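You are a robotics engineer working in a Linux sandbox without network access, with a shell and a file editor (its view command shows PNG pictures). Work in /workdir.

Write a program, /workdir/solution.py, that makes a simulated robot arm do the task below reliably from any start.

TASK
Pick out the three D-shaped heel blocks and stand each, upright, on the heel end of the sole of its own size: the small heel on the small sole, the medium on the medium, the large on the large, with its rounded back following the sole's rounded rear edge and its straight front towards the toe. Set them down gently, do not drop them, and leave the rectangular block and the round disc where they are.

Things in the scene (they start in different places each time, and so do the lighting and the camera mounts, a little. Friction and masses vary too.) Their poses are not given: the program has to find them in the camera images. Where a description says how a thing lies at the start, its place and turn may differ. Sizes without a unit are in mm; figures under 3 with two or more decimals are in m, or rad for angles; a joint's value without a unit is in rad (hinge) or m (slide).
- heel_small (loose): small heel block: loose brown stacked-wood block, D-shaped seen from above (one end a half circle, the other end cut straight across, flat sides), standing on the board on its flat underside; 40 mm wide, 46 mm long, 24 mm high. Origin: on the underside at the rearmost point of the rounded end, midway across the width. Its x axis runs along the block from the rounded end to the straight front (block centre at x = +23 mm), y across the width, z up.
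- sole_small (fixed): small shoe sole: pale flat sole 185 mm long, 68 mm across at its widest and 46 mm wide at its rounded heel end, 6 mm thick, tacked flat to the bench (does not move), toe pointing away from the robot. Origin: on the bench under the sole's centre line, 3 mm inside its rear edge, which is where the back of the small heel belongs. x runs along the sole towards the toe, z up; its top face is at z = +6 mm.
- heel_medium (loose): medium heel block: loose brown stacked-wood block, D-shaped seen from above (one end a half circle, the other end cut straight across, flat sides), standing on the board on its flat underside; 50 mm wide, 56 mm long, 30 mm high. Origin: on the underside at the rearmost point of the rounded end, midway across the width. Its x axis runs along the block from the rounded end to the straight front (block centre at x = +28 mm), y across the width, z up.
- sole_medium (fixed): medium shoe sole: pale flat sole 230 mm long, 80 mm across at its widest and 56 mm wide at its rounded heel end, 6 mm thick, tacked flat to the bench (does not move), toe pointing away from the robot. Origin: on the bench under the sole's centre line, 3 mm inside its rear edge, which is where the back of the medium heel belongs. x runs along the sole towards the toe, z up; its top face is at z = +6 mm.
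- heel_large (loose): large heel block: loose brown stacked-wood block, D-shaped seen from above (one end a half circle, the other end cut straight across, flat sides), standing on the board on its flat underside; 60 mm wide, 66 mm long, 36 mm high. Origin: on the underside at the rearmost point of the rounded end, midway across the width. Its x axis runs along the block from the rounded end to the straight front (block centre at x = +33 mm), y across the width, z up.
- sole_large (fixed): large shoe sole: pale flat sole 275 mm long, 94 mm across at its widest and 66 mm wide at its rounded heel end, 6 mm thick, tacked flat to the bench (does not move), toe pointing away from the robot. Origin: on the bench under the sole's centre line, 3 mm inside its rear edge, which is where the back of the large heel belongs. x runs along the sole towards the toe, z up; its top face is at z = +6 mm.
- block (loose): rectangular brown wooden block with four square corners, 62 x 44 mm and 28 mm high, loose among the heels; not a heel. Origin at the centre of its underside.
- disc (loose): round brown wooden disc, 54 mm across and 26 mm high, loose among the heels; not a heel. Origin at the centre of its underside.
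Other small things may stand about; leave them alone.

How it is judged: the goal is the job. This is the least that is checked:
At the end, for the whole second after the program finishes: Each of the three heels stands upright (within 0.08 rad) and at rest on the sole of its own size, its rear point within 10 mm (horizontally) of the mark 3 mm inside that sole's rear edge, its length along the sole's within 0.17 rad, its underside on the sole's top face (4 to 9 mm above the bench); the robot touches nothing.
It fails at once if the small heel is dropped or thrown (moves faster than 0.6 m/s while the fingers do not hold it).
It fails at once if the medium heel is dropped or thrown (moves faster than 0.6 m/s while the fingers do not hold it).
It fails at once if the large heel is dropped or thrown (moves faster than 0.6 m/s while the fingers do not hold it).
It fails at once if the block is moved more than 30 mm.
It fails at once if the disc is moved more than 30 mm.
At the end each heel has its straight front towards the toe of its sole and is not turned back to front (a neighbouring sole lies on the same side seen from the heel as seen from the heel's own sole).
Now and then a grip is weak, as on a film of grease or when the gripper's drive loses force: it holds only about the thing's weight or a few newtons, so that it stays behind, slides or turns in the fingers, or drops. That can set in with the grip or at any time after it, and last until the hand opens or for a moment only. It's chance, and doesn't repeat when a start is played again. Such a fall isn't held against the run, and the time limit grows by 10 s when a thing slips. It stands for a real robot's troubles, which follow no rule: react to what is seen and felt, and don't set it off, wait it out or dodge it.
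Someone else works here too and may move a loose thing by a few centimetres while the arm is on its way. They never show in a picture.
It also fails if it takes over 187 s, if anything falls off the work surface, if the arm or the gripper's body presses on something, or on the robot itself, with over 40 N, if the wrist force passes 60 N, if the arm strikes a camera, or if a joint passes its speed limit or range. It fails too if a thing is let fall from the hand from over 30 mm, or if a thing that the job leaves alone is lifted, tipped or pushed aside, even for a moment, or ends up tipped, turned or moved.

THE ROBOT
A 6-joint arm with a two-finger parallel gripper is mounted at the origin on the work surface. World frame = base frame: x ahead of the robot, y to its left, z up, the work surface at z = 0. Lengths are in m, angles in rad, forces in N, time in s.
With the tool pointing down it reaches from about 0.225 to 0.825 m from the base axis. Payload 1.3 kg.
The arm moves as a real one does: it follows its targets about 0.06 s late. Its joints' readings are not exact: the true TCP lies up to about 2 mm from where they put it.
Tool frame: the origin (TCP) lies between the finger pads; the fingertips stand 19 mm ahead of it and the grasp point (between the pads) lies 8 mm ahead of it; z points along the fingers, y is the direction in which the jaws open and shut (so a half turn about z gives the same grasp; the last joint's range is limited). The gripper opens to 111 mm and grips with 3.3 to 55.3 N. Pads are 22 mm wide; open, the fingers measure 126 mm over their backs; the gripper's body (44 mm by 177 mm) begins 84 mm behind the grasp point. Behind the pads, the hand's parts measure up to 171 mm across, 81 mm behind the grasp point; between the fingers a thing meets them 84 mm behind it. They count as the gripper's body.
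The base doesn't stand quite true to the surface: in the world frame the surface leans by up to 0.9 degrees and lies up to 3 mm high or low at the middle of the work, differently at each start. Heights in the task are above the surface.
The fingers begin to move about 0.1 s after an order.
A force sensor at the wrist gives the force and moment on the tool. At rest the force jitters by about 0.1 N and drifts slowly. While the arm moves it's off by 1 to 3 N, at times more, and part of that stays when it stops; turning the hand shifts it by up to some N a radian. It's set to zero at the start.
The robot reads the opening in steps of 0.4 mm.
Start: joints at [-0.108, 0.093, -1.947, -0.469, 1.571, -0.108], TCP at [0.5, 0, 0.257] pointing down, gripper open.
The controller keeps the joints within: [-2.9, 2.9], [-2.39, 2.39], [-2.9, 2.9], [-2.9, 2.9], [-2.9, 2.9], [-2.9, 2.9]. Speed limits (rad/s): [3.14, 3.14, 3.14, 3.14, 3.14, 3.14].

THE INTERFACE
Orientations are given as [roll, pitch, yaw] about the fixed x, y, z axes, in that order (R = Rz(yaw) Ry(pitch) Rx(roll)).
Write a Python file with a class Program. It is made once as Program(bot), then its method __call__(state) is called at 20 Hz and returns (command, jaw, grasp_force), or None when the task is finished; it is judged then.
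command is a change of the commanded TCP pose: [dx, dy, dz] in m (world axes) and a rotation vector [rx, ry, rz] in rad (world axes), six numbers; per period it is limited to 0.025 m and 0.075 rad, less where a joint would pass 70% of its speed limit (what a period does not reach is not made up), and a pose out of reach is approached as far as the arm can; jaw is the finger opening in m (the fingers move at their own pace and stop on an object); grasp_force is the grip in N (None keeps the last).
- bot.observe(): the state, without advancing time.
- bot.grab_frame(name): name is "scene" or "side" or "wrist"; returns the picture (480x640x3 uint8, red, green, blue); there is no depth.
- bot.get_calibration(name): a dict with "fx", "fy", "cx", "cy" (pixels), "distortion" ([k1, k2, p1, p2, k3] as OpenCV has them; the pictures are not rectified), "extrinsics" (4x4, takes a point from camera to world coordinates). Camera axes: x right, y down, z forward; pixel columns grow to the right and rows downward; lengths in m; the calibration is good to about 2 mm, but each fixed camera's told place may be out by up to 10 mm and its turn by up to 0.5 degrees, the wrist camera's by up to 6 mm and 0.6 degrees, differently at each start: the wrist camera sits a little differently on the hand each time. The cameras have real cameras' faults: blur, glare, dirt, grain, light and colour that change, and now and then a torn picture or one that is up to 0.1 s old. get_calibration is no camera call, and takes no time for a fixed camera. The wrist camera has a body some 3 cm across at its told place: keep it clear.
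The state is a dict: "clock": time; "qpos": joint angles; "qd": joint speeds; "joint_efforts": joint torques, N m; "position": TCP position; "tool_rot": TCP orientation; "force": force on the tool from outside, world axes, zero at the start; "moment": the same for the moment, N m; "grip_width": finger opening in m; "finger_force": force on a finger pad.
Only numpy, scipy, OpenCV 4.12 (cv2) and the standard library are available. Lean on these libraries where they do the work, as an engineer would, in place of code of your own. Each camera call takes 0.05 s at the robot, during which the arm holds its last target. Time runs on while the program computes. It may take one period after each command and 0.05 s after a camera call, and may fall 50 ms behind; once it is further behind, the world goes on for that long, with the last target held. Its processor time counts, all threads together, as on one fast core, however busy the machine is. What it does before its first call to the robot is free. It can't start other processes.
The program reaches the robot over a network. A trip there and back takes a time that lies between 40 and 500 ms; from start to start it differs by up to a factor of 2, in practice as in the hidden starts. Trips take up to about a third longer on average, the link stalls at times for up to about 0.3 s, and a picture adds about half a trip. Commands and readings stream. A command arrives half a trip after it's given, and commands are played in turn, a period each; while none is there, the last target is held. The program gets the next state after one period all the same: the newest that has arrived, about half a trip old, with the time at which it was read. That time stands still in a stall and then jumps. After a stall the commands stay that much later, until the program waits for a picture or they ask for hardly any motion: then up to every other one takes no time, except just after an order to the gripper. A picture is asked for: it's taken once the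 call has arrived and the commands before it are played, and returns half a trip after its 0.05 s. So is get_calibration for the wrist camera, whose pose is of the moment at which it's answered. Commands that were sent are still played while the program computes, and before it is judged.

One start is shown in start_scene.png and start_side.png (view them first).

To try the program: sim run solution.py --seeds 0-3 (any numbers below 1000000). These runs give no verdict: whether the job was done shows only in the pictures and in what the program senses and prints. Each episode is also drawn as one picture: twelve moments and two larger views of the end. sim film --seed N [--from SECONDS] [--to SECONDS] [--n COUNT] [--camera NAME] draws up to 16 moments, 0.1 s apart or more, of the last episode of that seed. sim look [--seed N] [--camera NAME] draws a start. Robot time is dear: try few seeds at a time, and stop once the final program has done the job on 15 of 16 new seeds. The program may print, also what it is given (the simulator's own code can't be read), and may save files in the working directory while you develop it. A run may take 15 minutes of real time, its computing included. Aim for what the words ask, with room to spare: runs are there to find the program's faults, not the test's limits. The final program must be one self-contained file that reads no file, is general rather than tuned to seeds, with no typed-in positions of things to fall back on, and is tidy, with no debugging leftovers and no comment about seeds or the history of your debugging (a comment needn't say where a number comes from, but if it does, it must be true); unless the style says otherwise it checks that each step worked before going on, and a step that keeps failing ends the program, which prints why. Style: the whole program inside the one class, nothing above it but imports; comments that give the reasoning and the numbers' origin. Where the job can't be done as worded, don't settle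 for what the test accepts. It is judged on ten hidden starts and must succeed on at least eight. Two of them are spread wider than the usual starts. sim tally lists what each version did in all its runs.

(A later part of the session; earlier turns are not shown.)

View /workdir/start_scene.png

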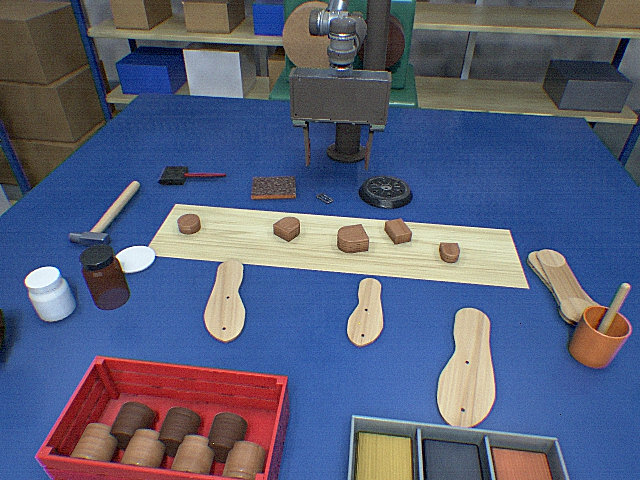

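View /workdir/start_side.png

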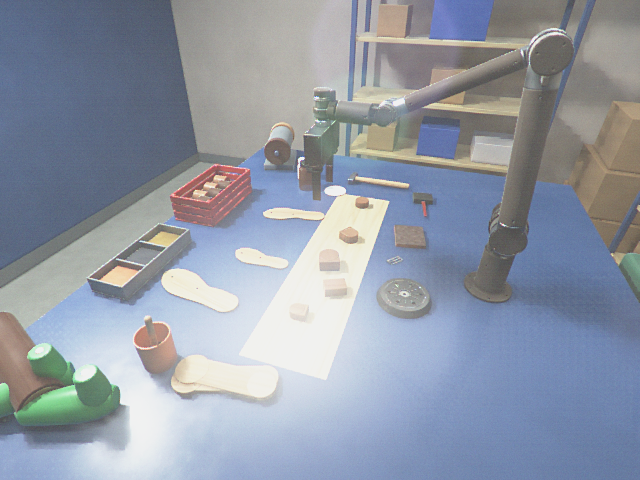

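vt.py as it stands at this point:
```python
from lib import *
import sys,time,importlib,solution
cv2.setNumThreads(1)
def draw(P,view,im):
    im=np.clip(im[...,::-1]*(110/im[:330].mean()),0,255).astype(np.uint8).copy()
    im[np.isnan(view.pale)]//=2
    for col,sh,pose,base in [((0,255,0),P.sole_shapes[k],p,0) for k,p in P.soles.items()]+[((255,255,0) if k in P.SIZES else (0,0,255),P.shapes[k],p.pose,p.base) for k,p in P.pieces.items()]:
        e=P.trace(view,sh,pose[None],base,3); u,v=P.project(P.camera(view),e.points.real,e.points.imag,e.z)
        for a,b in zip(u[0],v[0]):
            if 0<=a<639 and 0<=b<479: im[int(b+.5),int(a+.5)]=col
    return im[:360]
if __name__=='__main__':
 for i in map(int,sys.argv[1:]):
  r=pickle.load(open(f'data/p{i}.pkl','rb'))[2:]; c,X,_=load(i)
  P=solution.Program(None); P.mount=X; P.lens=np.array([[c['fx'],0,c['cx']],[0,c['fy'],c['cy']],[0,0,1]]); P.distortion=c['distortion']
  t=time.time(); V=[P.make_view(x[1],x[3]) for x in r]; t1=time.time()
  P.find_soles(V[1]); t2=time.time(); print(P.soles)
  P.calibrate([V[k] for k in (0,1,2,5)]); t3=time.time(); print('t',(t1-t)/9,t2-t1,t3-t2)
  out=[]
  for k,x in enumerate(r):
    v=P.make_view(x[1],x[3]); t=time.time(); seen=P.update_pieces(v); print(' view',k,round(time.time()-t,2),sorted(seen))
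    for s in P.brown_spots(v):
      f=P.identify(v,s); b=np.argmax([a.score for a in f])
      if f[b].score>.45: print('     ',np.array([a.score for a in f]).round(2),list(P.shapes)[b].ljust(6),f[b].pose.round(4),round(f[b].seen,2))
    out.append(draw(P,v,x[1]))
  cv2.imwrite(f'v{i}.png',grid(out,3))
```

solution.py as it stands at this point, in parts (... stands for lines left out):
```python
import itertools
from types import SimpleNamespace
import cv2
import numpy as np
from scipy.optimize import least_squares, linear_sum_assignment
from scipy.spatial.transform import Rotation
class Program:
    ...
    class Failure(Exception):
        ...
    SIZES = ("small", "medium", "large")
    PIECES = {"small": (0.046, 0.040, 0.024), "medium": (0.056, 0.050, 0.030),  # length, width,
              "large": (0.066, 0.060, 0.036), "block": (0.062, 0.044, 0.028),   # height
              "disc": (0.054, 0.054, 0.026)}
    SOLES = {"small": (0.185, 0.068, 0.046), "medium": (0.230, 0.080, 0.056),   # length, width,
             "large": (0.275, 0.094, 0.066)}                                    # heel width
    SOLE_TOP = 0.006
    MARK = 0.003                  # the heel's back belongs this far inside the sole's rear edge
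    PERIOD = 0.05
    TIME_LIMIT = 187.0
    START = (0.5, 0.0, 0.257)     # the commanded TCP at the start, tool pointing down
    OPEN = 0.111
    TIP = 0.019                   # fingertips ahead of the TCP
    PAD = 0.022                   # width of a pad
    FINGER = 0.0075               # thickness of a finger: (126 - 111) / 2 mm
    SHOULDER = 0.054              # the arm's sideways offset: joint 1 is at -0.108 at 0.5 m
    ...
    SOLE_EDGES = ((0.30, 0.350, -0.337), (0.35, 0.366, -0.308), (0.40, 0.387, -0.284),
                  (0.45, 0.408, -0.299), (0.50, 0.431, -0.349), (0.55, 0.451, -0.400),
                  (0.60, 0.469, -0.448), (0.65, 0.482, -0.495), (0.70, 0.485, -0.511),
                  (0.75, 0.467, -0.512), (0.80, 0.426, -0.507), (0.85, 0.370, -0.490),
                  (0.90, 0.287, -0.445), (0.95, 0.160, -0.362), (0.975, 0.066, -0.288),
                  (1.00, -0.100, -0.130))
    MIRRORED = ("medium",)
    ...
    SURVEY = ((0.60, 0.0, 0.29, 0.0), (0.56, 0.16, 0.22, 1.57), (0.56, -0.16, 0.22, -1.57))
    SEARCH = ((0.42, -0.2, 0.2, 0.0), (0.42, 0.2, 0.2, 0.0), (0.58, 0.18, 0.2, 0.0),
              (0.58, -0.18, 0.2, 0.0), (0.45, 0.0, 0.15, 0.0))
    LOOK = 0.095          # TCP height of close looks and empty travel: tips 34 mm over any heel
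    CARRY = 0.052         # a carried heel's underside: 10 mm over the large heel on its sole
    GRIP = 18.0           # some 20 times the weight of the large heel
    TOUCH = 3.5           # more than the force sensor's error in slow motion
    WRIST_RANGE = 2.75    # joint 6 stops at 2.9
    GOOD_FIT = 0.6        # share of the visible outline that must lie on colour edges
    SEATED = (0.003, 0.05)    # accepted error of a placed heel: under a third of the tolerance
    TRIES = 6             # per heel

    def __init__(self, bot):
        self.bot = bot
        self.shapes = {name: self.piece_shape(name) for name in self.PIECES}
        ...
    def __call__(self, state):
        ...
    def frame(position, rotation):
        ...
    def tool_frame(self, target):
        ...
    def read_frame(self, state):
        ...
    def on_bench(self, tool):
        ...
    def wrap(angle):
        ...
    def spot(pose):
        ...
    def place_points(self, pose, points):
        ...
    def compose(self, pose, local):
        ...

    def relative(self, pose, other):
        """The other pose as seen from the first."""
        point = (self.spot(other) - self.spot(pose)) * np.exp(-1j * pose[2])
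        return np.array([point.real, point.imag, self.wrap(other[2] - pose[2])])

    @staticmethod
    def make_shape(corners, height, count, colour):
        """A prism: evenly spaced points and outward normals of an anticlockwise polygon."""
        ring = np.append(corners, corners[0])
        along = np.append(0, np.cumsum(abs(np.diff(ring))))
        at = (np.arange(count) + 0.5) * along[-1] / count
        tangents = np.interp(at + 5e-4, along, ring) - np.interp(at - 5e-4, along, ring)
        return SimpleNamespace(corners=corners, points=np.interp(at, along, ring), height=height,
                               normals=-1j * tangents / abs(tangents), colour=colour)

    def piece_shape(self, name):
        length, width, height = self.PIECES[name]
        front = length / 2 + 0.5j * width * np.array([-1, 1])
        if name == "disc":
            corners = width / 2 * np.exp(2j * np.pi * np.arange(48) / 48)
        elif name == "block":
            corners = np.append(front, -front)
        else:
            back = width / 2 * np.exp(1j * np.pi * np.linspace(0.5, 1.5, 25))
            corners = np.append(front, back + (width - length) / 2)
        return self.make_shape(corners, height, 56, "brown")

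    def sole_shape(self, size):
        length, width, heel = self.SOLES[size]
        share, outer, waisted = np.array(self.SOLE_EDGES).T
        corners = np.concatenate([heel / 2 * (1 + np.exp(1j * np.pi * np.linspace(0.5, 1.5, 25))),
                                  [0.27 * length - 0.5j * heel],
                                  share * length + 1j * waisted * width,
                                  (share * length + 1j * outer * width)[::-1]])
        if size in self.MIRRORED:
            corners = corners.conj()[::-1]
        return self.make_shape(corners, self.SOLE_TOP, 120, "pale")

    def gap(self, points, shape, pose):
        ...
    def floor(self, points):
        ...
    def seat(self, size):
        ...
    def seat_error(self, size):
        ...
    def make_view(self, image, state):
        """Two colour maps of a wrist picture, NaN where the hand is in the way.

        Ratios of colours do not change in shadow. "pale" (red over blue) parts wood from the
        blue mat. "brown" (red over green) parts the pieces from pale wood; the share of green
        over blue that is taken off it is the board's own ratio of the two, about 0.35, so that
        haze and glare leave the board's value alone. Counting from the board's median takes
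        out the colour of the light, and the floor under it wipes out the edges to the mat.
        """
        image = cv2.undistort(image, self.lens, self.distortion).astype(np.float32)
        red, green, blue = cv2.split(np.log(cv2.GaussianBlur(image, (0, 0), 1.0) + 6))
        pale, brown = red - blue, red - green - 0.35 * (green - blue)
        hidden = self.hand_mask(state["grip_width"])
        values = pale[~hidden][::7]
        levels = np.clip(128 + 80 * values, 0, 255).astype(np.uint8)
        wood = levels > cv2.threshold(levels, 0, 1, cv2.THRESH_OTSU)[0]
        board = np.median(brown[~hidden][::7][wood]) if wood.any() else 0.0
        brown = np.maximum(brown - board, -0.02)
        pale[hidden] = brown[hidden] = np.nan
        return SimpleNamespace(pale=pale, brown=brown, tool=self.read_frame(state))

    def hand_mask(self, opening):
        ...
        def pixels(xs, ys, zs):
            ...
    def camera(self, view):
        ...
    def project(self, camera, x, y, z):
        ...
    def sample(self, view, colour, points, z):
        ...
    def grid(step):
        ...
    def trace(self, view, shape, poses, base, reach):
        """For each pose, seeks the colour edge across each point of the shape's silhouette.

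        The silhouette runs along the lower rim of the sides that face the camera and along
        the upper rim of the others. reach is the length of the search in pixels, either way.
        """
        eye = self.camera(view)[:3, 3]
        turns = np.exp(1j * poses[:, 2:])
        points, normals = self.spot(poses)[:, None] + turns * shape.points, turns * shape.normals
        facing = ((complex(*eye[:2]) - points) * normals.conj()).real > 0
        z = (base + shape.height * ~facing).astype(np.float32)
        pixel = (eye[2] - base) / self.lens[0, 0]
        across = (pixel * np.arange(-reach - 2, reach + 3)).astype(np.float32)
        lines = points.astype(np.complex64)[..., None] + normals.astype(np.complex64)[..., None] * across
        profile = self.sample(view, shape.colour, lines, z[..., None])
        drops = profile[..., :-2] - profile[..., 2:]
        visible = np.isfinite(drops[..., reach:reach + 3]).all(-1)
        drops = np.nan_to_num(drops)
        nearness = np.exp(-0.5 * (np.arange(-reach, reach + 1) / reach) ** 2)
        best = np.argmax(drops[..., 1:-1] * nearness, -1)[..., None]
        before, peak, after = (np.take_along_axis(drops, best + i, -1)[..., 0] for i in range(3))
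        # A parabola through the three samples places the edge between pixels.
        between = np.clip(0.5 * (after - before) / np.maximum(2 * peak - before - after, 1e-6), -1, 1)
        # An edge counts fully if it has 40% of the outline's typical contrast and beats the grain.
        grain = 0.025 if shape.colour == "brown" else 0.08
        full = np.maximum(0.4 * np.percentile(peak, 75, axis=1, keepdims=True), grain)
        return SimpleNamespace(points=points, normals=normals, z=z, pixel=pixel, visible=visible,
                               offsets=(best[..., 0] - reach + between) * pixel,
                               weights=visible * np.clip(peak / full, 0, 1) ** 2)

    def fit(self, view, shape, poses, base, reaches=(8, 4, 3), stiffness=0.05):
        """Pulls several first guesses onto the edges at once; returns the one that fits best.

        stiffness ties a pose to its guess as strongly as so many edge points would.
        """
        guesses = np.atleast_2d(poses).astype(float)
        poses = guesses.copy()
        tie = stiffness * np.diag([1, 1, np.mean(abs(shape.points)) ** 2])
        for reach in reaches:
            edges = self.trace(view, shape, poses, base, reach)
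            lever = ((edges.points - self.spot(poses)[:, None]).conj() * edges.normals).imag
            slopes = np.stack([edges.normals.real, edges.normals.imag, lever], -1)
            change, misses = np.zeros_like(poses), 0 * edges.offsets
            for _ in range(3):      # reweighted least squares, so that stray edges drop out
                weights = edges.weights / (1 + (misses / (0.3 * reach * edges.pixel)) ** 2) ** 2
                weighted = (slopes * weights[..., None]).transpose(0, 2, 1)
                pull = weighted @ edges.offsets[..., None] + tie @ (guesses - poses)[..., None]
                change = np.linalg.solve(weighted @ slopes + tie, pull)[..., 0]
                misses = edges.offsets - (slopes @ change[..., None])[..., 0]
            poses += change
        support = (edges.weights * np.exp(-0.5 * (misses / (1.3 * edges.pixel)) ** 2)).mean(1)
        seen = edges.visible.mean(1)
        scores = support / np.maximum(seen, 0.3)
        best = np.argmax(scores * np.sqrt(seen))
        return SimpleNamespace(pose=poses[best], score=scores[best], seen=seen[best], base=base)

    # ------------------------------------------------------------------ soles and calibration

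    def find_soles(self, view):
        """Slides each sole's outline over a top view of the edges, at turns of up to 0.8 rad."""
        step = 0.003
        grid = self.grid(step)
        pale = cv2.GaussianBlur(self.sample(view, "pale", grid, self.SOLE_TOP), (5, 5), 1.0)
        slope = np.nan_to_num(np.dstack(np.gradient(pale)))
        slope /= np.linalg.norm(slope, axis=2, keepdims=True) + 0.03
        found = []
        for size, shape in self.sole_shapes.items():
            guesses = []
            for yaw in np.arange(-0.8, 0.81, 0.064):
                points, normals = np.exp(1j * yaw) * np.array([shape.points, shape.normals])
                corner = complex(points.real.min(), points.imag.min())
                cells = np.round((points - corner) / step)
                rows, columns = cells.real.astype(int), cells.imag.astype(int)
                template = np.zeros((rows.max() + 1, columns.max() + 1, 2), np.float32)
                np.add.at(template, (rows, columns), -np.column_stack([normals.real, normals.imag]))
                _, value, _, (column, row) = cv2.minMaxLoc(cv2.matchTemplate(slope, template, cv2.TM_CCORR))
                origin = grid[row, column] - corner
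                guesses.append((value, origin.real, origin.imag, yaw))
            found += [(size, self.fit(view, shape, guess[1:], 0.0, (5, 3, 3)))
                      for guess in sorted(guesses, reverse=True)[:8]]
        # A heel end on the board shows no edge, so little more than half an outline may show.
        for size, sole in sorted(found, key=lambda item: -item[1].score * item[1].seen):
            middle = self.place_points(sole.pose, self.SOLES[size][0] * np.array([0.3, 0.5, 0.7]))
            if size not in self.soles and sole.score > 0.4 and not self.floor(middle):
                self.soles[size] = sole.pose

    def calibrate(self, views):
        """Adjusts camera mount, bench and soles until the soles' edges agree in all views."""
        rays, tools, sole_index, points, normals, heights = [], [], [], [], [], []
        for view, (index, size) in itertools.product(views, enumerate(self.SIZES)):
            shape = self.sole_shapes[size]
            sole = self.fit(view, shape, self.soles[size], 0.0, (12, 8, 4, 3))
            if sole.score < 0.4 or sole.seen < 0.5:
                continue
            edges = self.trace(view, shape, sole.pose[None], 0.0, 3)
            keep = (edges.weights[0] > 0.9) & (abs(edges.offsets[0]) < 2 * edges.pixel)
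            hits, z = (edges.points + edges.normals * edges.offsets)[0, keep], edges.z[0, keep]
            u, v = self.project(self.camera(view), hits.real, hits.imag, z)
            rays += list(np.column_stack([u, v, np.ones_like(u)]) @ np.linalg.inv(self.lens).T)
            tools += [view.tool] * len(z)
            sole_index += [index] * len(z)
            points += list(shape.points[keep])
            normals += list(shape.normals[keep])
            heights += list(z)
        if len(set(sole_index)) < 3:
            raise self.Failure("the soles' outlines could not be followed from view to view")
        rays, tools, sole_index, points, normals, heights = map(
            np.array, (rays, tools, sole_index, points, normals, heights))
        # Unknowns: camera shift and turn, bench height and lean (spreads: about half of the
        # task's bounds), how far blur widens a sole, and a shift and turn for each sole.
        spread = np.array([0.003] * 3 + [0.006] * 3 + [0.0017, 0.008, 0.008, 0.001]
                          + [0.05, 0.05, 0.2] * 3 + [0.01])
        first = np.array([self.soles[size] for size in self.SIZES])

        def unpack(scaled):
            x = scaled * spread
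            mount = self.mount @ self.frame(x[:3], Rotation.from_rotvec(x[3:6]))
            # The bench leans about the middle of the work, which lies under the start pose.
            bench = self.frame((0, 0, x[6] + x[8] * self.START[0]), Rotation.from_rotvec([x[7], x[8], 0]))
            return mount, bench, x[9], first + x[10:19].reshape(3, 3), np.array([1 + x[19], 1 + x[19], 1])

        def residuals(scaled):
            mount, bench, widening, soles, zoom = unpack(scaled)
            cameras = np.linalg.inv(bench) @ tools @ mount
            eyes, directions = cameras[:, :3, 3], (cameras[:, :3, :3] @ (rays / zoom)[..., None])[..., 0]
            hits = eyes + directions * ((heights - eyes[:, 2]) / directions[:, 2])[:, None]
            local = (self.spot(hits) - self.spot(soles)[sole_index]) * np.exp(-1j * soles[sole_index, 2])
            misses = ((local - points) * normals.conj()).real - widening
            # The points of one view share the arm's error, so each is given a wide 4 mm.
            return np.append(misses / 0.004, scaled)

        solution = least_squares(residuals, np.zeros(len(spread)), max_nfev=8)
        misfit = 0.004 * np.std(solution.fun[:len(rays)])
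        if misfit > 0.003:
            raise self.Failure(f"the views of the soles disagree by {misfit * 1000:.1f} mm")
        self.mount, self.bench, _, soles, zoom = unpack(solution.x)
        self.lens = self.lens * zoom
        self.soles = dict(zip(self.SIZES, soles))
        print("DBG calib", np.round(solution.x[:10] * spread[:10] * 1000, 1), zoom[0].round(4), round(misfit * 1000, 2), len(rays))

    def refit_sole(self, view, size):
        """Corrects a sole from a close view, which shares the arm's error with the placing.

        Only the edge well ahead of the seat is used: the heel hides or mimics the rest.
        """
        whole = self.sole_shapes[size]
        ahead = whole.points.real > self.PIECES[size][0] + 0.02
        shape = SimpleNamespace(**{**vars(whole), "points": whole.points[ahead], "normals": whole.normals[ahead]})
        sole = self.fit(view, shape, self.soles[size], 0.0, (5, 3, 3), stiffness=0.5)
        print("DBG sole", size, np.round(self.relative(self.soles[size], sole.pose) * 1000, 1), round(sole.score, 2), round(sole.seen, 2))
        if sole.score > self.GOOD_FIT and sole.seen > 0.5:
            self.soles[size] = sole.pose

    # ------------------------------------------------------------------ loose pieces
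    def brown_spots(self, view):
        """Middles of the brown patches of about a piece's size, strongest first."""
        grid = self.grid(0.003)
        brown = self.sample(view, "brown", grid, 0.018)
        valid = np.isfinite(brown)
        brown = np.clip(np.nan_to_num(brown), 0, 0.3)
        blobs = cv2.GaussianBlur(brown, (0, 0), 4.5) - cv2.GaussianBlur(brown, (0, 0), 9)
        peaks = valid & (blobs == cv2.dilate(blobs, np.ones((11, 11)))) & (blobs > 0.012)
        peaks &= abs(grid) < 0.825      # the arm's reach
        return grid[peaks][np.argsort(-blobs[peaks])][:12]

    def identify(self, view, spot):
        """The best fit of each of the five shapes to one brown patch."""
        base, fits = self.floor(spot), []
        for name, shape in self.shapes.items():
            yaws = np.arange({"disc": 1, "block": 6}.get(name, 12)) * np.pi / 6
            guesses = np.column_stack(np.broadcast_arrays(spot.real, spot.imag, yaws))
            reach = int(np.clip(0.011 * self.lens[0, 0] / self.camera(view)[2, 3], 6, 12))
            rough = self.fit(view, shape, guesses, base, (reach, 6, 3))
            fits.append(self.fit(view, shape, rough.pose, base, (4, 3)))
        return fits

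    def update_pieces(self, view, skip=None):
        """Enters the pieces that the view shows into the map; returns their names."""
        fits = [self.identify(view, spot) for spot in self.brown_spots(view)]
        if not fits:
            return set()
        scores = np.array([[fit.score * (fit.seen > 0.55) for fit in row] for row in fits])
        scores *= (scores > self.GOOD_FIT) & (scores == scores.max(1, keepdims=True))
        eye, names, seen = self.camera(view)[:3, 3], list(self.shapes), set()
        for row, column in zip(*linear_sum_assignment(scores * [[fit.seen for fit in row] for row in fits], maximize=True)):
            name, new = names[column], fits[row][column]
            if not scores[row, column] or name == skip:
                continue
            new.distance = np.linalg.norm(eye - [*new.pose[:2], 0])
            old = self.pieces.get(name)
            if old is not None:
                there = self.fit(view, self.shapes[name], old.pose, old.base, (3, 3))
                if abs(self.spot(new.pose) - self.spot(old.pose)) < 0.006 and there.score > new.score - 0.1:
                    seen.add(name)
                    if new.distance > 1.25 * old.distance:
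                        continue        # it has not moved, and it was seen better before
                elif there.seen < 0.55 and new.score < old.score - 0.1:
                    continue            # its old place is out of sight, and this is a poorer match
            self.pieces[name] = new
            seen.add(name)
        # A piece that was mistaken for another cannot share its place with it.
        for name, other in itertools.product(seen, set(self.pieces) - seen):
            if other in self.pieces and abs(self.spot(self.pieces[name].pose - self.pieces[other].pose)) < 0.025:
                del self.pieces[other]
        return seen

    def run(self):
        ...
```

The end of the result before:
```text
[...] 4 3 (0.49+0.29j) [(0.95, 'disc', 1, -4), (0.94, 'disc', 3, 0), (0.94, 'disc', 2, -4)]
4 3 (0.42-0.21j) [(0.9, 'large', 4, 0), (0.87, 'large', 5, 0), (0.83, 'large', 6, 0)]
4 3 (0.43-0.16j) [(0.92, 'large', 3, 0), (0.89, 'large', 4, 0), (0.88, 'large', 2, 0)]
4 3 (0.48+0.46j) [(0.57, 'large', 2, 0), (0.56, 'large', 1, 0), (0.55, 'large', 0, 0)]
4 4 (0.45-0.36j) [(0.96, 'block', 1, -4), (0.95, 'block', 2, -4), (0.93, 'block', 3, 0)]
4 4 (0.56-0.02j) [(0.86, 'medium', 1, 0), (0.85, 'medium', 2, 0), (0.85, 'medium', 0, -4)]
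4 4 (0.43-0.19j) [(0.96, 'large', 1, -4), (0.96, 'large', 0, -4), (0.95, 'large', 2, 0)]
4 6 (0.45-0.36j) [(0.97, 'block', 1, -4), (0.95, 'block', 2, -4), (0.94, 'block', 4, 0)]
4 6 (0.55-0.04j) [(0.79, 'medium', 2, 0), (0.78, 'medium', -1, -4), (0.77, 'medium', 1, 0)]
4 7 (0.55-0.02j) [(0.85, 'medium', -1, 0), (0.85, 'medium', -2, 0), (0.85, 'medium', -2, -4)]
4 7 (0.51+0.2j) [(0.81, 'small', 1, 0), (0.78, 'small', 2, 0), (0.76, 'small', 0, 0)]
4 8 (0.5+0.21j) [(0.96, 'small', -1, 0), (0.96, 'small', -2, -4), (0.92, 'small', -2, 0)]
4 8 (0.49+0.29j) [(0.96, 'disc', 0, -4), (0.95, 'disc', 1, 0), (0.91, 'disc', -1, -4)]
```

```bash
cd /workdir; python3 - <<'E'
s=open('solution.py').read()
a=s.index("    def fit(self"); b=s.index("    # ------------------------------------------------------------------ soles and cal")
s=s[:a]+'''    def fit(self, view, shape, poses, base, reaches=(8, 4, 3), stiffness=0.05):
        """Pulls several first guesses onto the edges at once; returns the one that fits best.

        Besides its pose, an outline may swell or shrink a little, so that it stays centred when
        blur or rounded rims change its apparent size. stiffness ties a pose to its guess as
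        strongly as so many edge points would.
        """
        guesses = np.atleast_2d(poses)
        guesses = np.column_stack([guesses, np.full(len(guesses), shape.swell)])
        values = guesses.copy()
        tie = np.diag([stiffness, stiffness, stiffness * np.mean(abs(shape.points)) ** 2, 3])
        for reach in reaches:
            edges = self.trace(view, shape, values, base, reach)
            lever = ((edges.points - self.spot(values)[:, None]).conj() * edges.normals).imag
            slopes = np.stack([edges.normals.real, edges.normals.imag, lever, np.ones_like(lever)], -1)
            misses = np.zeros_like(lever)
            for _ in range(3):      # reweighted least squares, so that stray edges drop out
                weights = edges.weights / (1 + (misses / (0.4 * reach * edges.pixel)) ** 2) ** 2
                weighted = (slopes * weights[..., None]).transpose(0, 2, 1)
                pull = weighted @ edges.offsets[..., None] + tie @ (guesses - values)[..., None]
                change = np.linalg.solve(weighted @ slopes + tie, pull)[..., 0]
                # The sizes of the heels are 5 mm a side apart; 1.2 mm cannot confuse them.
                swell = shape.swell + np.clip(values[:, 3] + change[:, 3] - shape.swell, -0.0012, 0.0012)
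                change[:, 3] = swell - values[:, 3]
                misses = edges.offsets - (slopes @ change[..., None])[..., 0]
            values += change
        support = (edges.weights * np.exp(-0.5 * (misses / (1.3 * edges.pixel)) ** 2)).mean(1)
        seen = edges.visible.mean(1)
        scores = support / np.maximum(seen, 0.3)
        best = np.argmax(scores * np.sqrt(seen))
        return SimpleNamespace(pose=values[best, :3], score=scores[best], seen=seen[best], base=base)

'''+s[b:]
s=s.replace("""        turns = np.exp(1j * poses[:, 2:])
        points, normals = self.spot(poses)[:, None] + turns * shape.points, turns * shape.normals
""","""        turns, swells = np.exp(1j * poses[:, 2:3]), poses[:, 3:]
        normals = turns * shape.normals
        points = self.spot(poses)[:, None] + turns * shape.points + swells * normals
""")
s=s.replace("For each pose, seeks","For each (x, y, yaw, swell), seeks")
s=s.replace("sole.pose[None], 0.0, 3)","np.append(sole.pose, 0)[None], 0.0, 3)")
s=s.replace("count, colour):","count, colour, swell):").replace("colour=colour)","colour=colour, swell=swell)")
s=s.replace('height, 56, "brown")','height, 56, "brown", -0.0005 if name in self.SIZES else -0.0015)').replace('120, "pale")','120, "pale", 0.0007)')
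s=s.replace("""            guesses = np.column_stack(np.broadcast_arrays(spot.real, spot.imag, yaws))
""","""            guesses = [(p.real, p.imag, yaw) for p in starts for yaw in yaws]
""")
s=s.replace("""        base, fits = self.floor(spot), []
""","""        base, fits = self.floor(spot), []
        starts = spot + 0.011 * np.append(0, np.exp(2j * np.pi * np.arange(3) / 3))
""")
s=s.replace("(0, 0), 4.5) - cv2.GaussianBlur(brown, (0, 0), 9)","(0, 0), 5.5) - cv2.GaussianBlur(brown, (0, 0), 11)").replace("blobs > 0.012","blobs > 0.008")
s=s.replace("sole.score > 0.4 and not","sole.score > 0.3 and not").replace("sole.score < 0.4 or","sole.score < 0.3 or")
s=s.replace("                self.soles[size] = sole.pose\n\n    def cal","                self.soles[size] = sole.pose\n                print('DBG found', size, round(sole.score, 2), round(sole.seen, 2))\n\n    def cal")
s=s.replace("GOOD_FIT = 0.6 ","GOOD_FIT = 0.68").replace("fit.seen > 0.55","fit.seen > 0.7")
open('solution.py','w').write(s)
E
sed -i 's/sh,pose\[None\],base/sh,np.append(pose,0)[None],base/; s/f\[b\].score>.45/f[b].score>.55 and f[b].seen>.7/' vt.py
OMP_NUM_THREADS=1 python3 vt.py 0 1 2 3 4
```

```text
DBG found small 0.93 1.0
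DBG found large 0.92 1.0
DBG found medium 0.89 1.0
{'small': array([ 0.6504,  0.2719, -0.1684]), 'large': array([ 0.586 , -0.061 ,  0.0846]), 'medium': array([ 0.6506, -0.2899,  0.0013])}
DBG calib [-2.4 -4.2  4.2 -0.4  3.3 -8.1  1.6 -0.7 -6.5  0.5] 1.0089 0.56 786
t 0.007141086790296767 0.42005157470703125 0.04055333137512207
 view 0 0.1 ['block', 'disc', 'large', 'medium']
      [0.65 0.55 0.44 0.41 0.9 ] disc   [ 0.4954 -0.3342 -0.0562] 1.0
      [0.46 0.48 0.81 0.58 0.34] large  [ 0.5253 -0.1399  5.626 ] 1.0
      [0.52 0.74 0.46 0.45 0.51] medium [0.5191 0.3335 1.9795] 1.0
      [0.59 0.48 0.44 0.72 0.39] block  [ 0.422  -0.0096 -0.322 ] 1.0
      [0.61 0.29 0.3  0.28 0.26] small  [0.5058 0.0938 4.5964] 1.0
 view 1 0.09 ['disc', 'medium']
      [0.69 0.69 0.45 0.47 0.94] disc   [ 0.4971 -0.3333  0.0805] 1.0
      [0.3  0.84 0.57 0.53 0.64] medium [0.5191 0.3335 1.9431] 1.0
 view 2 0.05 ['medium']
      [0.46 0.8  0.52 0.4  0.62] medium [0.517  0.3365 1.9629] 1.0
      [0.6  0.44 0.41 0.54 0.38] small  [0.5383 0.1136 4.6631] 1.0
 view 3 0.11 ['block', 'large', 'medium', 'small']
      [0.65 0.57 0.62 0.89 0.41] block  [ 0.4187 -0.0057  2.8033] 1.0
      [0.38 0.53 0.81 0.39 0.43] large  [ 0.5225 -0.1351  5.6233] 1.0
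      [0.51 0.91 0.55 0.47 0.57] medium [0.5145 0.3357 1.9799] 1.0
      [0.76 0.48 0.43 0.55 0.51] small  [0.534  0.1119 4.6342] 1.0
 view 4 0.11 ['block', 'disc', 'large', 'small']
      [0.54 0.63 0.36 0.35 0.96] disc   [ 0.4963 -0.3384 -0.0107] 1.0
      [0.88 0.38 0.44 0.72 0.48] small  [0.5385 0.106  4.6127] 1.0
      [0.67 0.51 0.47 0.85 0.34] block  [ 0.4226 -0.0136 -0.3248] 1.0
      [0.47 0.51 0.74 0.57 0.32] large  [ 0.5269 -0.1429  5.662 ] 1.0
 view 5 0.09 ['disc']
      [0.61 0.62 0.35 0.36 0.96] disc   [ 0.4968 -0.3357  0.0943] 1.0
      [0.45 0.45 0.66 0.54 0.27] large  [ 0.526  -0.1392  5.6574] 1.0
 view 6 0.07 ['disc', 'large']
      [0.44 0.5  0.31 0.27 0.9 ] disc   [ 0.4952 -0.3371  0.0562] 1.0
      [0.44 0.38 0.76 0.56 0.3 ] large  [ 0.5249 -0.1434  5.6604] 0.89
 view 7 0.09 ['small']
      [0.76 0.35 0.3  0.48 0.41] small  [0.5369 0.1089 4.6102] 1.0
      [0.46 0.49 0.67 0.54 0.24] large  [ 0.5244 -0.1387  5.6281] 1.0
      [0.49 0.39 0.34 0.58 0.21] block  [ 0.421  -0.0097 -0.3414] 1.0
 view 8 0.04 ['medium']
      [0.49 0.89 0.5  0.45 0.52] medium [0.5165 0.3343 1.9827] 1.0
      [0.68 0.43 0.44 0.51 0.32] small  [0.535  0.112  4.6568] 1.0
DBG found large 0.88 1.0
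DBG found small 0.86 1.0
DBG found medium 0.85 1.0
{'large': array([ 0.5502, -0.3043, -0.0446]), 'small': array([0.543 , 0.3038, 0.0199]), 'medium': array([ 0.5478,  0.0794, -0.178 ])}
DBG calib [ 1.8  3.1 -0.6 -5.9  8.7 -3.5 -0.4  9.7  0.2  1. ] 1.0104 0.66 871
t 0.005856302049424913 0.40147924423217773 0.039087533950805664
 view 0 0.2 ['block', 'disc', 'large', 'medium', 'small']
      [0.64 0.81 0.64 0.97 0.42] block  [0.4242 0.3394 0.1135] 1.0
      [0.52 0.64 0.98 0.68 0.42] large  [0.5467 0.1721 3.1704] 1.0
      [0.62 0.64 0.39 0.42 0.98] disc   [ 0.4392 -0.1662  0.0021] 1.0
      [0.94 0.55 0.44 0.63 0.56] small  [ 0.5023 -0.0623  1.6095] 1.0
      [0.48 0.93 0.48 0.46 0.61] medium [ 0.3678 -0.3194  4.0282] 0.93
      [0.48 0.52 0.56 0.43 0.48] large  [0.48   0.463  4.7933] 0.77
 view 1 0.2 ['small']
      [0.95 0.78 0.86 0.85 0.75] small  [ 0.4711 -0.076   1.5681] 0.71
 view 2 0.14 ['block', 'large']
      [0.55 0.52 0.95 0.67 0.36] large  [0.5468 0.1729 3.1728] 1.0
      [0.63 0.7  0.71 0.94 0.3 ] block  [0.4238 0.3416 0.0987] 1.0
 view 3 0.21 ['block', 'disc', 'large', 'small']
      [0.61 0.68 0.67 0.95 0.35] block  [0.4224 0.3407 0.115 ] 1.0
      [0.5  0.5  0.9  0.69 0.36] large  [0.5454 0.1731 3.1718] 1.0
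      [0.54 0.7  0.3  0.38 0.98] disc   [ 0.4381 -0.1639 -0.0656] 1.0
      [0.98 0.32 0.41 0.59 0.5 ] small  [ 0.4698 -0.074   1.6176] 1.0
 view 4 0.19 ['disc', 'small']
      [0.96 0.48 0.5  0.7  0.53] small  [ 0.4707 -0.0795  1.5899] 1.0
      [0.48 0.73 0.48 0.52 0.97] disc   [ 0.4394 -0.1705 -0.0238] 1.0
      [0.29 0.4  0.57 0.43 0.19] large  [ 0.5724 -0.309   0.0096] 1.0
 view 5 0.14 ['disc', 'medium']
      [0.5  0.97 0.45 0.42 0.54] medium [ 0.3694 -0.3207  4.0638] 1.0
      [0.56 0.76 0.46 0.52 0.95] disc   [ 0.4402 -0.1685  0.0018] 1.0
 view 6 0.11 ['disc', 'medium']
      [0.43 0.72 0.4  0.29 0.97] disc   [ 0.4398 -0.1693 -0.0423] 1.0
      [0.41 0.96 0.41 0.41 0.41] medium [ 0.3692 -0.3204  4.0641] 1.0
 view 7 0.12 ['disc', 'large', 'small']
      [0.49 0.6  0.86 0.49 0.31] large  [0.5471 0.1727 3.1673] 1.0
      [0.39 0.56 0.35 0.29 0.96] disc   [ 0.4395 -0.1664  0.0368] 1.0
      [0.97 0.55 0.45 0.57 0.42] small  [ 0.4711 -0.0766  1.6198] 0.88
 view 8 0.15 ['block', 'large']
      [0.57 0.61 0.54 0.9  0.24] block  [0.4237 0.3413 0.1103] 1.0
      [0.51 0.51 0.92 0.62 0.28] large  [0.5458 0.1736 3.171 ] 1.0
DBG found medium 0.99 1.0
DBG found large 0.79 1.0
{'medium': array([ 0.5801, -0.1376,  0.1585]), 'large': array([0.526 , 0.2945, 0.1336])}
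Traceback (most recent call last):
  File "/workdir/vt.py", line 18, in <module>
    P.calibrate([V[k] for k in (0,1,2,5)]); t3=time.time(); print('t',(t1-t)/9,t2-t1,t3-t2)
    ~~~~~~~~~~~^^^^^^^^^^^^^^^^^^^^^^^^^^^
  File "/workdir/solution.py", line 348, in calibrate
    sole = self.fit(view, shape, self.soles[size], 0.0, (12, 8, 4, 3))
                                 ~~~~~~~~~~^^^^^^
KeyError: 'small'
```

```bash
cd /workdir; python3 - <<'E'
s=open('solution.py').read()
a=s.index("    def find_soles"); b=s.index("        # A heel end on the board shows no edge")
s=s[:a]+'''    def find_soles(self, view):
        """Slides each sole's outline over a top view of the edges, at turns of up to 0.8 rad."""
        step = 0.004
        grid = self.grid(step)
        pale = cv2.GaussianBlur(self.sample(view, "pale", grid, self.SOLE_TOP), (5, 5), 0.8)
        slope = np.nan_to_num(np.array(np.gradient(pale)))
        slope /= np.linalg.norm(slope, axis=0) + 0.04
        yaws, found = np.arange(-0.8, 0.81, 0.05), []
        for size, shape in self.sole_shapes.items():
            matches = []
            for yaw in yaws:
                points, normals = np.exp(1j * yaw) * np.array([shape.points, shape.normals])
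                cells = np.round(np.array([points.real, points.imag]) / step).astype(int)
                top, left = cells.min(1)
                kernels = np.zeros((2, *np.ptp(cells, axis=1) + 1), np.float32)
                kernels[:, cells[0] - top, cells[1] - left] = -normals.real, -normals.imag
                matches.append(sum(cv2.filter2D(part, -1, kernel, anchor=(int(-left), int(-top)),
                                                borderType=cv2.BORDER_CONSTANT)
                                   for part, kernel in zip(slope, kernels)))
            match, turn = np.max(matches, 0), yaws[np.argmax(matches, 0)]
            peaks = match == cv2.dilate(match, np.ones((7, 7)))
            guesses = np.column_stack([grid[peaks].real, grid[peaks].imag, turn[peaks]])
            found += [(size, self.fit(view, shape, guess, 0.0, (5, 3, 3)))
                      for guess in guesses[np.argsort(-match[peaks])[:25]]]
'''+s[b:]
s=s.replace("""        drops = np.nan_to_num(drops)
""","""        drops = np.nan_to_num(drops)
        drops = (2 * drops + np.roll(drops, 1, 1) + np.roll(drops, -1, 1)) / 4     # less grain
""")
s=s.replace('grain = 0.025 if shape.colour == "brown" else 0.08','grain = view.grain if shape.colour == "brown" else 0.08')
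s=s.replace("""        brown = np.maximum(brown - board, -0.02)
""","""        steps = abs(brown - np.roll(brown, 2, 0))[~hidden][::7][wood]
        grain = np.clip(4 * np.median(steps), 0.015, 0.04)
        brown = np.maximum(brown - board, -0.02)
""").replace("brown=brown, tool","brown=brown, grain=grain, tool")
s=s.replace("""        wood = levels > cv2.threshold(levels, 0, 1, cv2.THRESH_OTSU)[0]
        board = np.median(brown[~hidden][::7][wood]) if wood.any() else 0.0
""","""        wood = levels >= min(cv2.threshold(levels, 0, 1, cv2.THRESH_OTSU)[0], levels.max())
        board = np.median(brown[~hidden][::7][wood])
""")
open('solution.py','w').write(s)
E
sed -i "s/sorted(seen))/sorted(seen),round(v.grain,3))/" vt.py
OMP_NUM_THREADS=1 python3 vt.py 0 2 3 4
```

```text
DBG found small 0.93 1.0
DBG found large 0.92 1.0
DBG found medium 0.89 1.0
{'small': array([ 0.6504,  0.2718, -0.1683]), 'large': array([ 0.5861, -0.0608,  0.0834]), 'medium': array([ 0.6505, -0.2898,  0.0006])}
DBG calib [-2.4 -4.2  4.2 -0.5  3.2 -8.   1.6 -0.6 -6.6  0.5] 1.0091 0.55 782
t 0.009225183063083224 0.7134726047515869 0.04826760292053223
 view 0 0.12 ['block', 'disc', 'large', 'medium', 'small'] 0.015
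      [0.67 0.54 0.41 0.48 0.95] disc   [ 0.4953 -0.3342 -0.0119] 1.0
      [0.5  0.5  0.87 0.65 0.37] large  [ 0.5251 -0.1399  5.6337] 1.0
      [0.57 0.89 0.51 0.5  0.62] medium [0.519  0.3334 1.9809] 1.0
      [0.64 0.57 0.58 0.94 0.46] block  [ 0.422  -0.0095 -0.3212] 1.0
      [0.93 0.42 0.36 0.46 0.38] small  [0.5057 0.0938 4.5887] 1.0
 view 1 0.1 ['disc', 'medium', 'small'] 0.015
      [0.73 0.71 0.32 0.5  0.95] disc   [ 0.497  -0.3332  0.0902] 1.0
      [0.29 0.88 0.6  0.47 0.64] medium [0.5191 0.3335 1.9488] 1.0
      [0.75 0.46 0.54 0.43 0.42] small  [0.5072 0.094  4.6801] 1.0
 view 2 0.06 ['medium', 'small'] 0.015
      [0.49 0.87 0.57 0.47 0.68] medium [0.5171 0.3363 1.9605] 1.0
      [0.77 0.47 0.47 0.64 0.54] small  [0.5383 0.1076 2.9708] 1.0
 view 3 0.13 ['block', 'large', 'medium', 'small'] 0.015
      [0.69 0.53 0.67 0.95 0.43] block  [ 0.4187 -0.0057 -0.3368] 1.0
      [0.43 0.6  0.88 0.47 0.47] large  [ 0.5224 -0.135   5.6232] 1.0
      [0.44 0.99 0.61 0.51 0.63] medium [0.5144 0.3357 1.978 ] 1.0
      [0.89 0.51 0.47 0.66 0.58] small  [0.5337 0.1119 4.6347] 1.0
 view 4 0.15 ['block', 'disc', 'large', 'small'] 0.015
      [0.55 0.64 0.42 0.38 0.97] disc   [ 0.4962 -0.3384 -0.0001] 1.0
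      [0.9  0.41 0.46 0.76 0.5 ] small  [0.5385 0.106  4.638 ] 1.0
      [0.68 0.6  0.52 0.97 0.34] block  [ 0.4225 -0.0136  2.8185] 1.0
      [0.5  0.53 0.91 0.68 0.42] large  [ 0.5267 -0.1428  5.6688] 1.0
 view 5 0.12 ['disc', 'large'] 0.015
      [0.63 0.62 0.34 0.45 0.97] disc   [ 0.4969 -0.3356  0.0681] 1.0
      [0.51 0.54 0.92 0.66 0.44] large  [ 0.526  -0.1392  5.656 ] 1.0
 view 6 0.09 ['disc', 'large'] 0.015
      [0.47 0.52 0.35 0.33 0.94] disc   [ 0.4952 -0.3371  0.0581] 1.0
      [0.46 0.51 0.92 0.68 0.35] large  [ 0.5249 -0.1432  5.6567] 0.89
 view 7 0.12 ['block', 'large', 'small'] 0.015
      [0.8  0.37 0.34 0.54 0.46] small  [0.5369 0.1089 4.6085] 1.0
      [0.47 0.55 0.88 0.62 0.26] large  [ 0.5242 -0.1387  5.6331] 1.0
      [0.59 0.52 0.4  0.86 0.32] block  [ 0.4213 -0.0098 -0.341 ] 1.0
 view 8 0.05 ['medium', 'small'] 0.015
      [0.48 0.91 0.52 0.47 0.55] medium [0.5164 0.3343 1.9826] 1.0
      [0.78 0.51 0.48 0.62 0.35] small  [0.5348 0.1122 4.6074] 1.0
DBG found medium 0.99 1.0
DBG found large 0.8 1.0
DBG found small 0.45 1.0
{'medium': array([ 0.5801, -0.1376,  0.159 ]), 'large': array([0.5259, 0.2943, 0.1349]), 'small': array([ 0.4659,  0.0251, -0.2125])}
DBG calib [ 1.6  3.3  0.7 -5.7  2.6 -8.2 -0.1 -0.8 -0.9  1.1] 1.0055 0.51 767
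t 0.006956789228651259 0.6418366432189941 0.048491477966308594
 view 0 0.1 ['block', 'disc', 'large', 'medium', 'small'] 0.015
      [0.57 0.74 0.39 0.37 0.96] disc   [ 0.4318 -0.0533  0.0664] 1.0
      [0.7  0.41 0.64 0.95 0.44] block  [ 0.45   -0.1652  2.547 ] 0.96
      [0.57 0.99 0.43 0.59 0.69] medium [0.4232 0.2369 1.1974] 1.0
      [0.5  0.4  0.93 0.67 0.39] large  [0.5261 0.1905 0.0117] 1.0
      [0.96 0.55 0.51 0.54 0.48] small  [ 0.5219 -0.2261  1.8797] 1.0
 view 1 0.06 [] 0.015
 view 2 0.06 ['large', 'medium'] 0.015
      [0.55 0.92 0.45 0.54 0.64] medium [0.4239 0.2391 1.1871] 1.0
      [0.5  0.51 0.98 0.7  0.41] large  [0.526  0.1915 6.2789] 1.0
 view 3 0.12 ['block', 'large', 'medium'] 0.015
      [0.66 0.5  0.48 0.94 0.42] block  [ 0.4499 -0.1635  2.5257] 1.0
      [0.6  0.97 0.5  0.48 0.61] medium [0.4205 0.2396 1.1881] 1.0
      [0.64 0.62 0.29 0.37 0.66] disc   [ 0.4318 -0.053  -0.0141] 1.0
      [0.52 0.51 0.99 0.72 0.33] large  [0.5236 0.1919 0.0193] 1.0
 view 4 0.14 ['block', 'disc', 'small'] 0.015
      [0.49 0.68 0.35 0.37 0.99] disc   [ 0.4327 -0.0559 -0.0329] 1.0
      [0.65 0.57 0.68 0.99 0.43] block  [ 0.4503 -0.1669  2.5499] 1.0
      [0.97 0.69 0.44 0.55 0.58] small  [ 0.5228 -0.2272  1.8529] 1.0
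 view 5 0.12 ['block', 'small'] 0.015
      [0.65 0.54 0.65 0.97 0.45] block  [ 0.4497 -0.1653  2.5484] 1.0
      [0.99 0.59 0.39 0.54 0.51] small  [ 0.5225 -0.2265  1.8742] 1.0
 view 6 0.05 ['block', 'small'] 0.015
      [0.67 0.58 0.82 0.99 0.29] block  [ 0.45   -0.1648  2.5516] 1.0
      [0.98 0.62 0.4  0.53 0.44] small  [ 0.5219 -0.2248  1.8736] 1.0
 view 7 0.11 ['block', 'large', 'medium', 'small'] 0.015
      [0.49 0.98 0.47 0.45 0.61] medium [0.4238 0.2355 1.2033] 1.0
      [0.5  0.49 0.87 0.52 0.31] large  [0.5262 0.1892 0.0139] 1.0
      [0.73 0.53 0.35 0.42 0.32] small  [ 0.5208 -0.228   1.8547] 1.0
      [0.51 0.48 0.41 0.72 0.24] block  [ 0.4495 -0.1659  2.5434] 1.0
 view 8 0.05 ['large', 'medium'] 0.015
      [0.58 0.94 0.54 0.6  0.49] medium [0.4229 0.2384 1.1901] 0.88
      [0.5  0.49 0.95 0.71 0.35] large  [0.5246 0.1898 0.0059] 1.0
DBG found small 0.99 1.0
DBG found large 0.96 1.0
DBG found medium 0.82 1.0
{'small': array([ 0.5704,  0.2245, -0.0867]), 'large': array([ 0.565 , -0.3359,  0.051 ]), 'medium': array([ 0.5289, -0.0124, -0.0579])}
DBG calib [  1.1  -2.6   0.5   3.    0.4 -10.7   0.4  -9.6   1.5   1. ] 1.0051 0.64 861
t 0.006179783079359267 0.6736078262329102 0.045328617095947266
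 view 0 0.23 ['block', 'disc', 'large', 'medium', 'small'] 0.02
      [0.65 0.58 0.53 0.9  0.39] block  [0.4269 0.3135 0.1866] 1.0
      [0.69 0.67 0.34 0.4  0.95] disc   [ 0.439  -0.0032 -0.1223] 1.0
      [0.38 0.91 0.42 0.52 0.75] medium [0.4922 0.2099 3.1262] 1.0
      [0.93 0.49 0.38 0.48 0.53] small  [ 0.3951 -0.2422  3.5823] 1.0
      [0.52 0.5  0.84 0.57 0.37] large  [ 0.4351 -0.4027  0.4361] 1.0
      [0.61 0.47 0.37 0.5  0.58] small  [ 0.5953 -0.3181  0.3294] 1.0
      [0.56 0.67 0.52 0.48 0.53] medium [ 0.5638 -0.0157 -0.0665] 1.0
      [0.55 0.6  0.47 0.49 0.44] medium [0.4679 0.4759 4.9176] 0.93
      [0.6  0.52 0.63 0.53 0.4 ] large  [ 0.7391 -0.3054  0.0376] 0.73
 view 1 0.16 [] 0.023
      [0.41 0.63 0.48 0.44 0.35] medium [0.4716 0.4789 4.8137] 1.0
 view 2 0.16 ['block', 'medium'] 0.022
      [0.68 0.62 0.66 0.93 0.41] block  [0.4292 0.3151 0.2252] 1.0
      [0.58 0.9  0.48 0.56 0.8 ] medium [0.4937 0.2116 3.1109] 1.0
      [0.48 0.55 0.6  0.38 0.49] large  [0.7014 0.21   2.8582] 1.0
      [0.6  0.61 0.4  0.63 0.64] disc   [ 0.5964  0.2219 -0.0343] 1.0
 view 3 0.24 ['block', 'disc', 'medium', 'small'] 0.02
      [0.61 0.52 0.3  0.46 0.96] disc   [ 0.4402 -0.0007  0.1014] 1.0
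      [0.83 0.73 0.51 0.55 0.52] small  [ 0.3977 -0.2381  3.546 ] 1.0
      [0.71 0.51 0.65 0.92 0.48] block  [0.4272 0.3148 0.1948] 1.0
      [0.49 0.94 0.55 0.51 0.53] medium [0.4924 0.2105 3.1216] 1.0
      [0.6  0.42 0.33 0.61 0.33] block  [ 0.6064 -0.008  -0.174 ] 1.0
      [0.75 0.45 0.43 0.6  0.52] small  [ 0.5576 -0.0054 -0.0142] 1.0
      [0.68 0.56 0.4  0.63 0.49] small  [0.5944 0.2192 6.1463] 1.0
      [0.45 0.49 0.65 0.41 0.39] large  [0.4729 0.4767 0.0565] 1.0
 view 4 0.25 ['disc', 'large', 'small'] 0.02
      [0.67 0.61 0.31 0.42 0.94] disc   [ 0.4382 -0.0027  0.0954] 1.0
      [0.48 0.49 0.9  0.6  0.4 ] large  [ 0.4346 -0.4058  0.4281] 1.0
      [0.93 0.42 0.39 0.55 0.44] small  [ 0.3931 -0.2438  3.5819] 1.0
      [0.46 0.58 0.5  0.53 0.54] medium [ 0.596  -0.3236  4.6407] 1.0
      [0.43 0.66 0.49 0.51 0.48] medium [ 0.6669 -0.3164  3.2959] 0.71
      [0.5  0.4  0.36 0.57 0.4 ] block  [ 0.5615 -0.0284  0.0386] 1.0
 view 5 0.15 ['large', 'small'] 0.029
      [0.61 0.58 0.94 0.68 0.48] large  [ 0.4326 -0.4052  0.4603] 0.86
      [0.94 0.35 0.32 0.45 0.41] small  [ 0.3916 -0.2423  3.5456] 1.0
      [0.52 0.51 0.57 0.52 0.28] large  [ 0.2625 -0.1692  1.7799] 1.0
      [0.54 0.49 0.42 0.62 0.26] block  [ 0.2387 -0.218   1.7486] 1.0
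      [0.58 0.53 0.45 0.56 0.49] small  [ 0.227  -0.1603  3.2985] 1.0
 view 6 0.13 ['large'] 0.02
      [0.57 0.55 0.92 0.54 0.4 ] large  [ 0.4306 -0.4051  0.4081] 1.0
 view 7 0.15 ['disc', 'medium'] 0.019
      [0.57 0.57 0.29 0.36 0.91] disc   [ 0.4387 -0.0045 -0.0154] 1.0
      [0.47 0.89 0.41 0.35 0.66] medium [0.4921 0.2088 3.1347] 1.0
      [0.46 0.73 0.38 0.37 0.58] medium [ 0.5584 -0.0177 -0.0316] 1.0
 view 8 0.15 ['block', 'medium'] 0.018
      [0.67 0.65 0.56 0.94 0.34] block  [0.4315 0.3108 0.2151] 1.0
      [0.48 0.95 0.45 0.51 0.47] medium [0.4953 0.2078 3.1436] 1.0
      [0.68 0.54 0.34 0.54 0.46] small  [ 0.5955  0.2171 -0.0665] 1.0
DBG found small 0.94 1.0
DBG found large 0.82 1.0
DBG found medium 0.77 1.0
{'small': array([ 0.6182,  0.2529, -0.0587]), 'large': array([0.577 , 0.0684, 0.0329]), 'medium': array([ 0.5119, -0.3099,  0.0178])}
DBG calib [ -1.2   1.6   1.4  -3.6   3.3 -12.1   0.3   5.8  -0.6   1.4] 1.0161 0.64 733
t 0.006590922673543294 0.6708855628967285 0.04184865951538086
 view 0 0.23 ['block', 'disc', 'large', 'medium', 'small'] 0.015
      [0.7  0.59 0.55 0.88 0.32] block  [ 0.4479 -0.3575  2.7723] 1.0
      [0.51 0.97 0.51 0.49 0.63] medium [ 0.5465 -0.0228  0.6321] 1.0
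      [0.5  0.48 0.97 0.71 0.3 ] large  [ 0.4264 -0.1843  0.0842] 0.95
      [0.67 0.55 0.39 0.47 0.97] disc   [0.4882 0.2865 0.0649] 1.0
      [0.9  0.51 0.51 0.5  0.54] small  [0.4995 0.212  0.0573] 1.0
      [0.37 0.49 0.73 0.47 0.45] large  [0.6023 0.0629 0.0228] 1.0
 view 1 0.06 ['disc', 'medium'] 0.015
      [0.5  0.94 0.43 0.37 0.76] medium [ 0.5465 -0.0226  0.6691] 1.0
      [0.8  0.77 0.56 0.71 0.97] disc   [ 0.4893  0.2861 -0.0439] 0.75
 view 2 0.14 ['disc', 'small'] 0.015
      [0.52 0.68 0.36 0.35 0.99] disc   [0.487  0.2877 0.0196] 1.0
      [0.94 0.43 0.34 0.53 0.56] small  [0.4981 0.2118 0.0571] 1.0
      [0.38 0.73 0.37 0.33 0.31] medium [0.5982 0.0777 0.0365] 1.0
      [0.46 0.53 0.62 0.34 0.45] large  [0.7363 0.2355 2.7841] 1.0
      [0.58 0.62 0.41 0.62 0.59] medium [0.6321 0.246  6.1997] 1.0
 view 3 0.19 ['disc', 'large', 'medium', 'small'] 0.015
      [0.53 0.76 0.49 0.5  0.58] medium [ 0.5447 -0.0221  0.609 ] 1.0
      [0.49 0.52 0.93 0.56 0.41] large  [ 0.4242 -0.1831  0.0492] 1.0
      [0.52 0.68 0.35 0.36 0.96] disc   [0.4866 0.2871 0.0326] 1.0
      [0.98 0.48 0.37 0.56 0.64] small  [0.498  0.2106 0.0777] 1.0
      [0.72 0.48 0.51 0.6  0.36] small  [0.6294 0.244  6.1737] 1.0
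      [0.28 0.57 0.43 0.34 0.35] medium [0.6614 0.081  3.2949] 0.73
      [0.45 0.56 0.45 0.43 0.51] medium [0.5966 0.0738 0.1408] 1.0
      [0.37 0.38 0.61 0.34 0.33] large  [0.4748 0.4787 0.076 ] 1.0
 view 4 0.17 ['block', 'large', 'medium'] 0.015
      [0.67 0.54 0.67 0.97 0.41] block  [ 0.4501 -0.3596  2.7769] 1.0
      [0.49 0.46 0.97 0.73 0.42] large  [ 0.4275 -0.1859  0.0844] 1.0
      [0.47 0.91 0.41 0.41 0.59] medium [ 0.5476 -0.0218  0.6409] 1.0
      [0.4  0.34 0.62 0.32 0.28] large  [ 0.652  -0.2989  1.9341] 0.73
      [0.5  0.57 0.39 0.65 0.42] block  [0.6558 0.0595 0.189 ] 0.75
 view 5 0.17 ['block', 'large'] 0.015
      [0.64 0.52 0.67 0.99 0.38] block  [ 0.4489 -0.3591  2.7744] 1.0
      [0.48 0.58 0.97 0.7  0.29] large  [ 0.4265 -0.185   0.0827] 1.0
      [0.56 0.54 0.36 0.53 0.39] small  [ 0.2345 -0.2235  4.901 ] 1.0
      [0.52 0.55 0.49 0.56 0.33] block  [ 0.2353 -0.1538  0.1814] 1.0
 view 6 0.11 ['block', 'large', 'medium'] 0.015
      [0.6  0.54 0.68 0.97 0.27] block  [ 0.4485 -0.3595  2.7742] 1.0
      [0.49 0.82 0.44 0.45 0.74] medium [ 0.5474 -0.0232  0.6223] 1.0
      [0.48 0.54 0.86 0.62 0.47] large  [ 0.4264 -0.1856  6.3749] 0.8
 view 7 0.18 ['large', 'medium', 'small'] 0.015
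      [0.5  0.87 0.45 0.46 0.56] medium [ 0.5465 -0.0226  0.6397] 1.0
      [0.47 0.56 0.97 0.56 0.35] large  [ 0.4258 -0.185   0.0825] 0.8
      [0.87 0.47 0.45 0.5  0.44] small  [0.5    0.212  0.0949] 1.0
 view 8 0.16 ['disc', 'small'] 0.015
      [0.57 0.68 0.66 0.59 0.47] medium [ 0.545  -0.0221  0.6082] 0.73
      [0.97 0.45 0.36 0.55 0.47] small  [0.4988 0.2115 0.0705] 1.0
      [0.38 0.6  0.28 0.27 0.96] disc   [0.4873 0.2877 0.0708] 1.0
```

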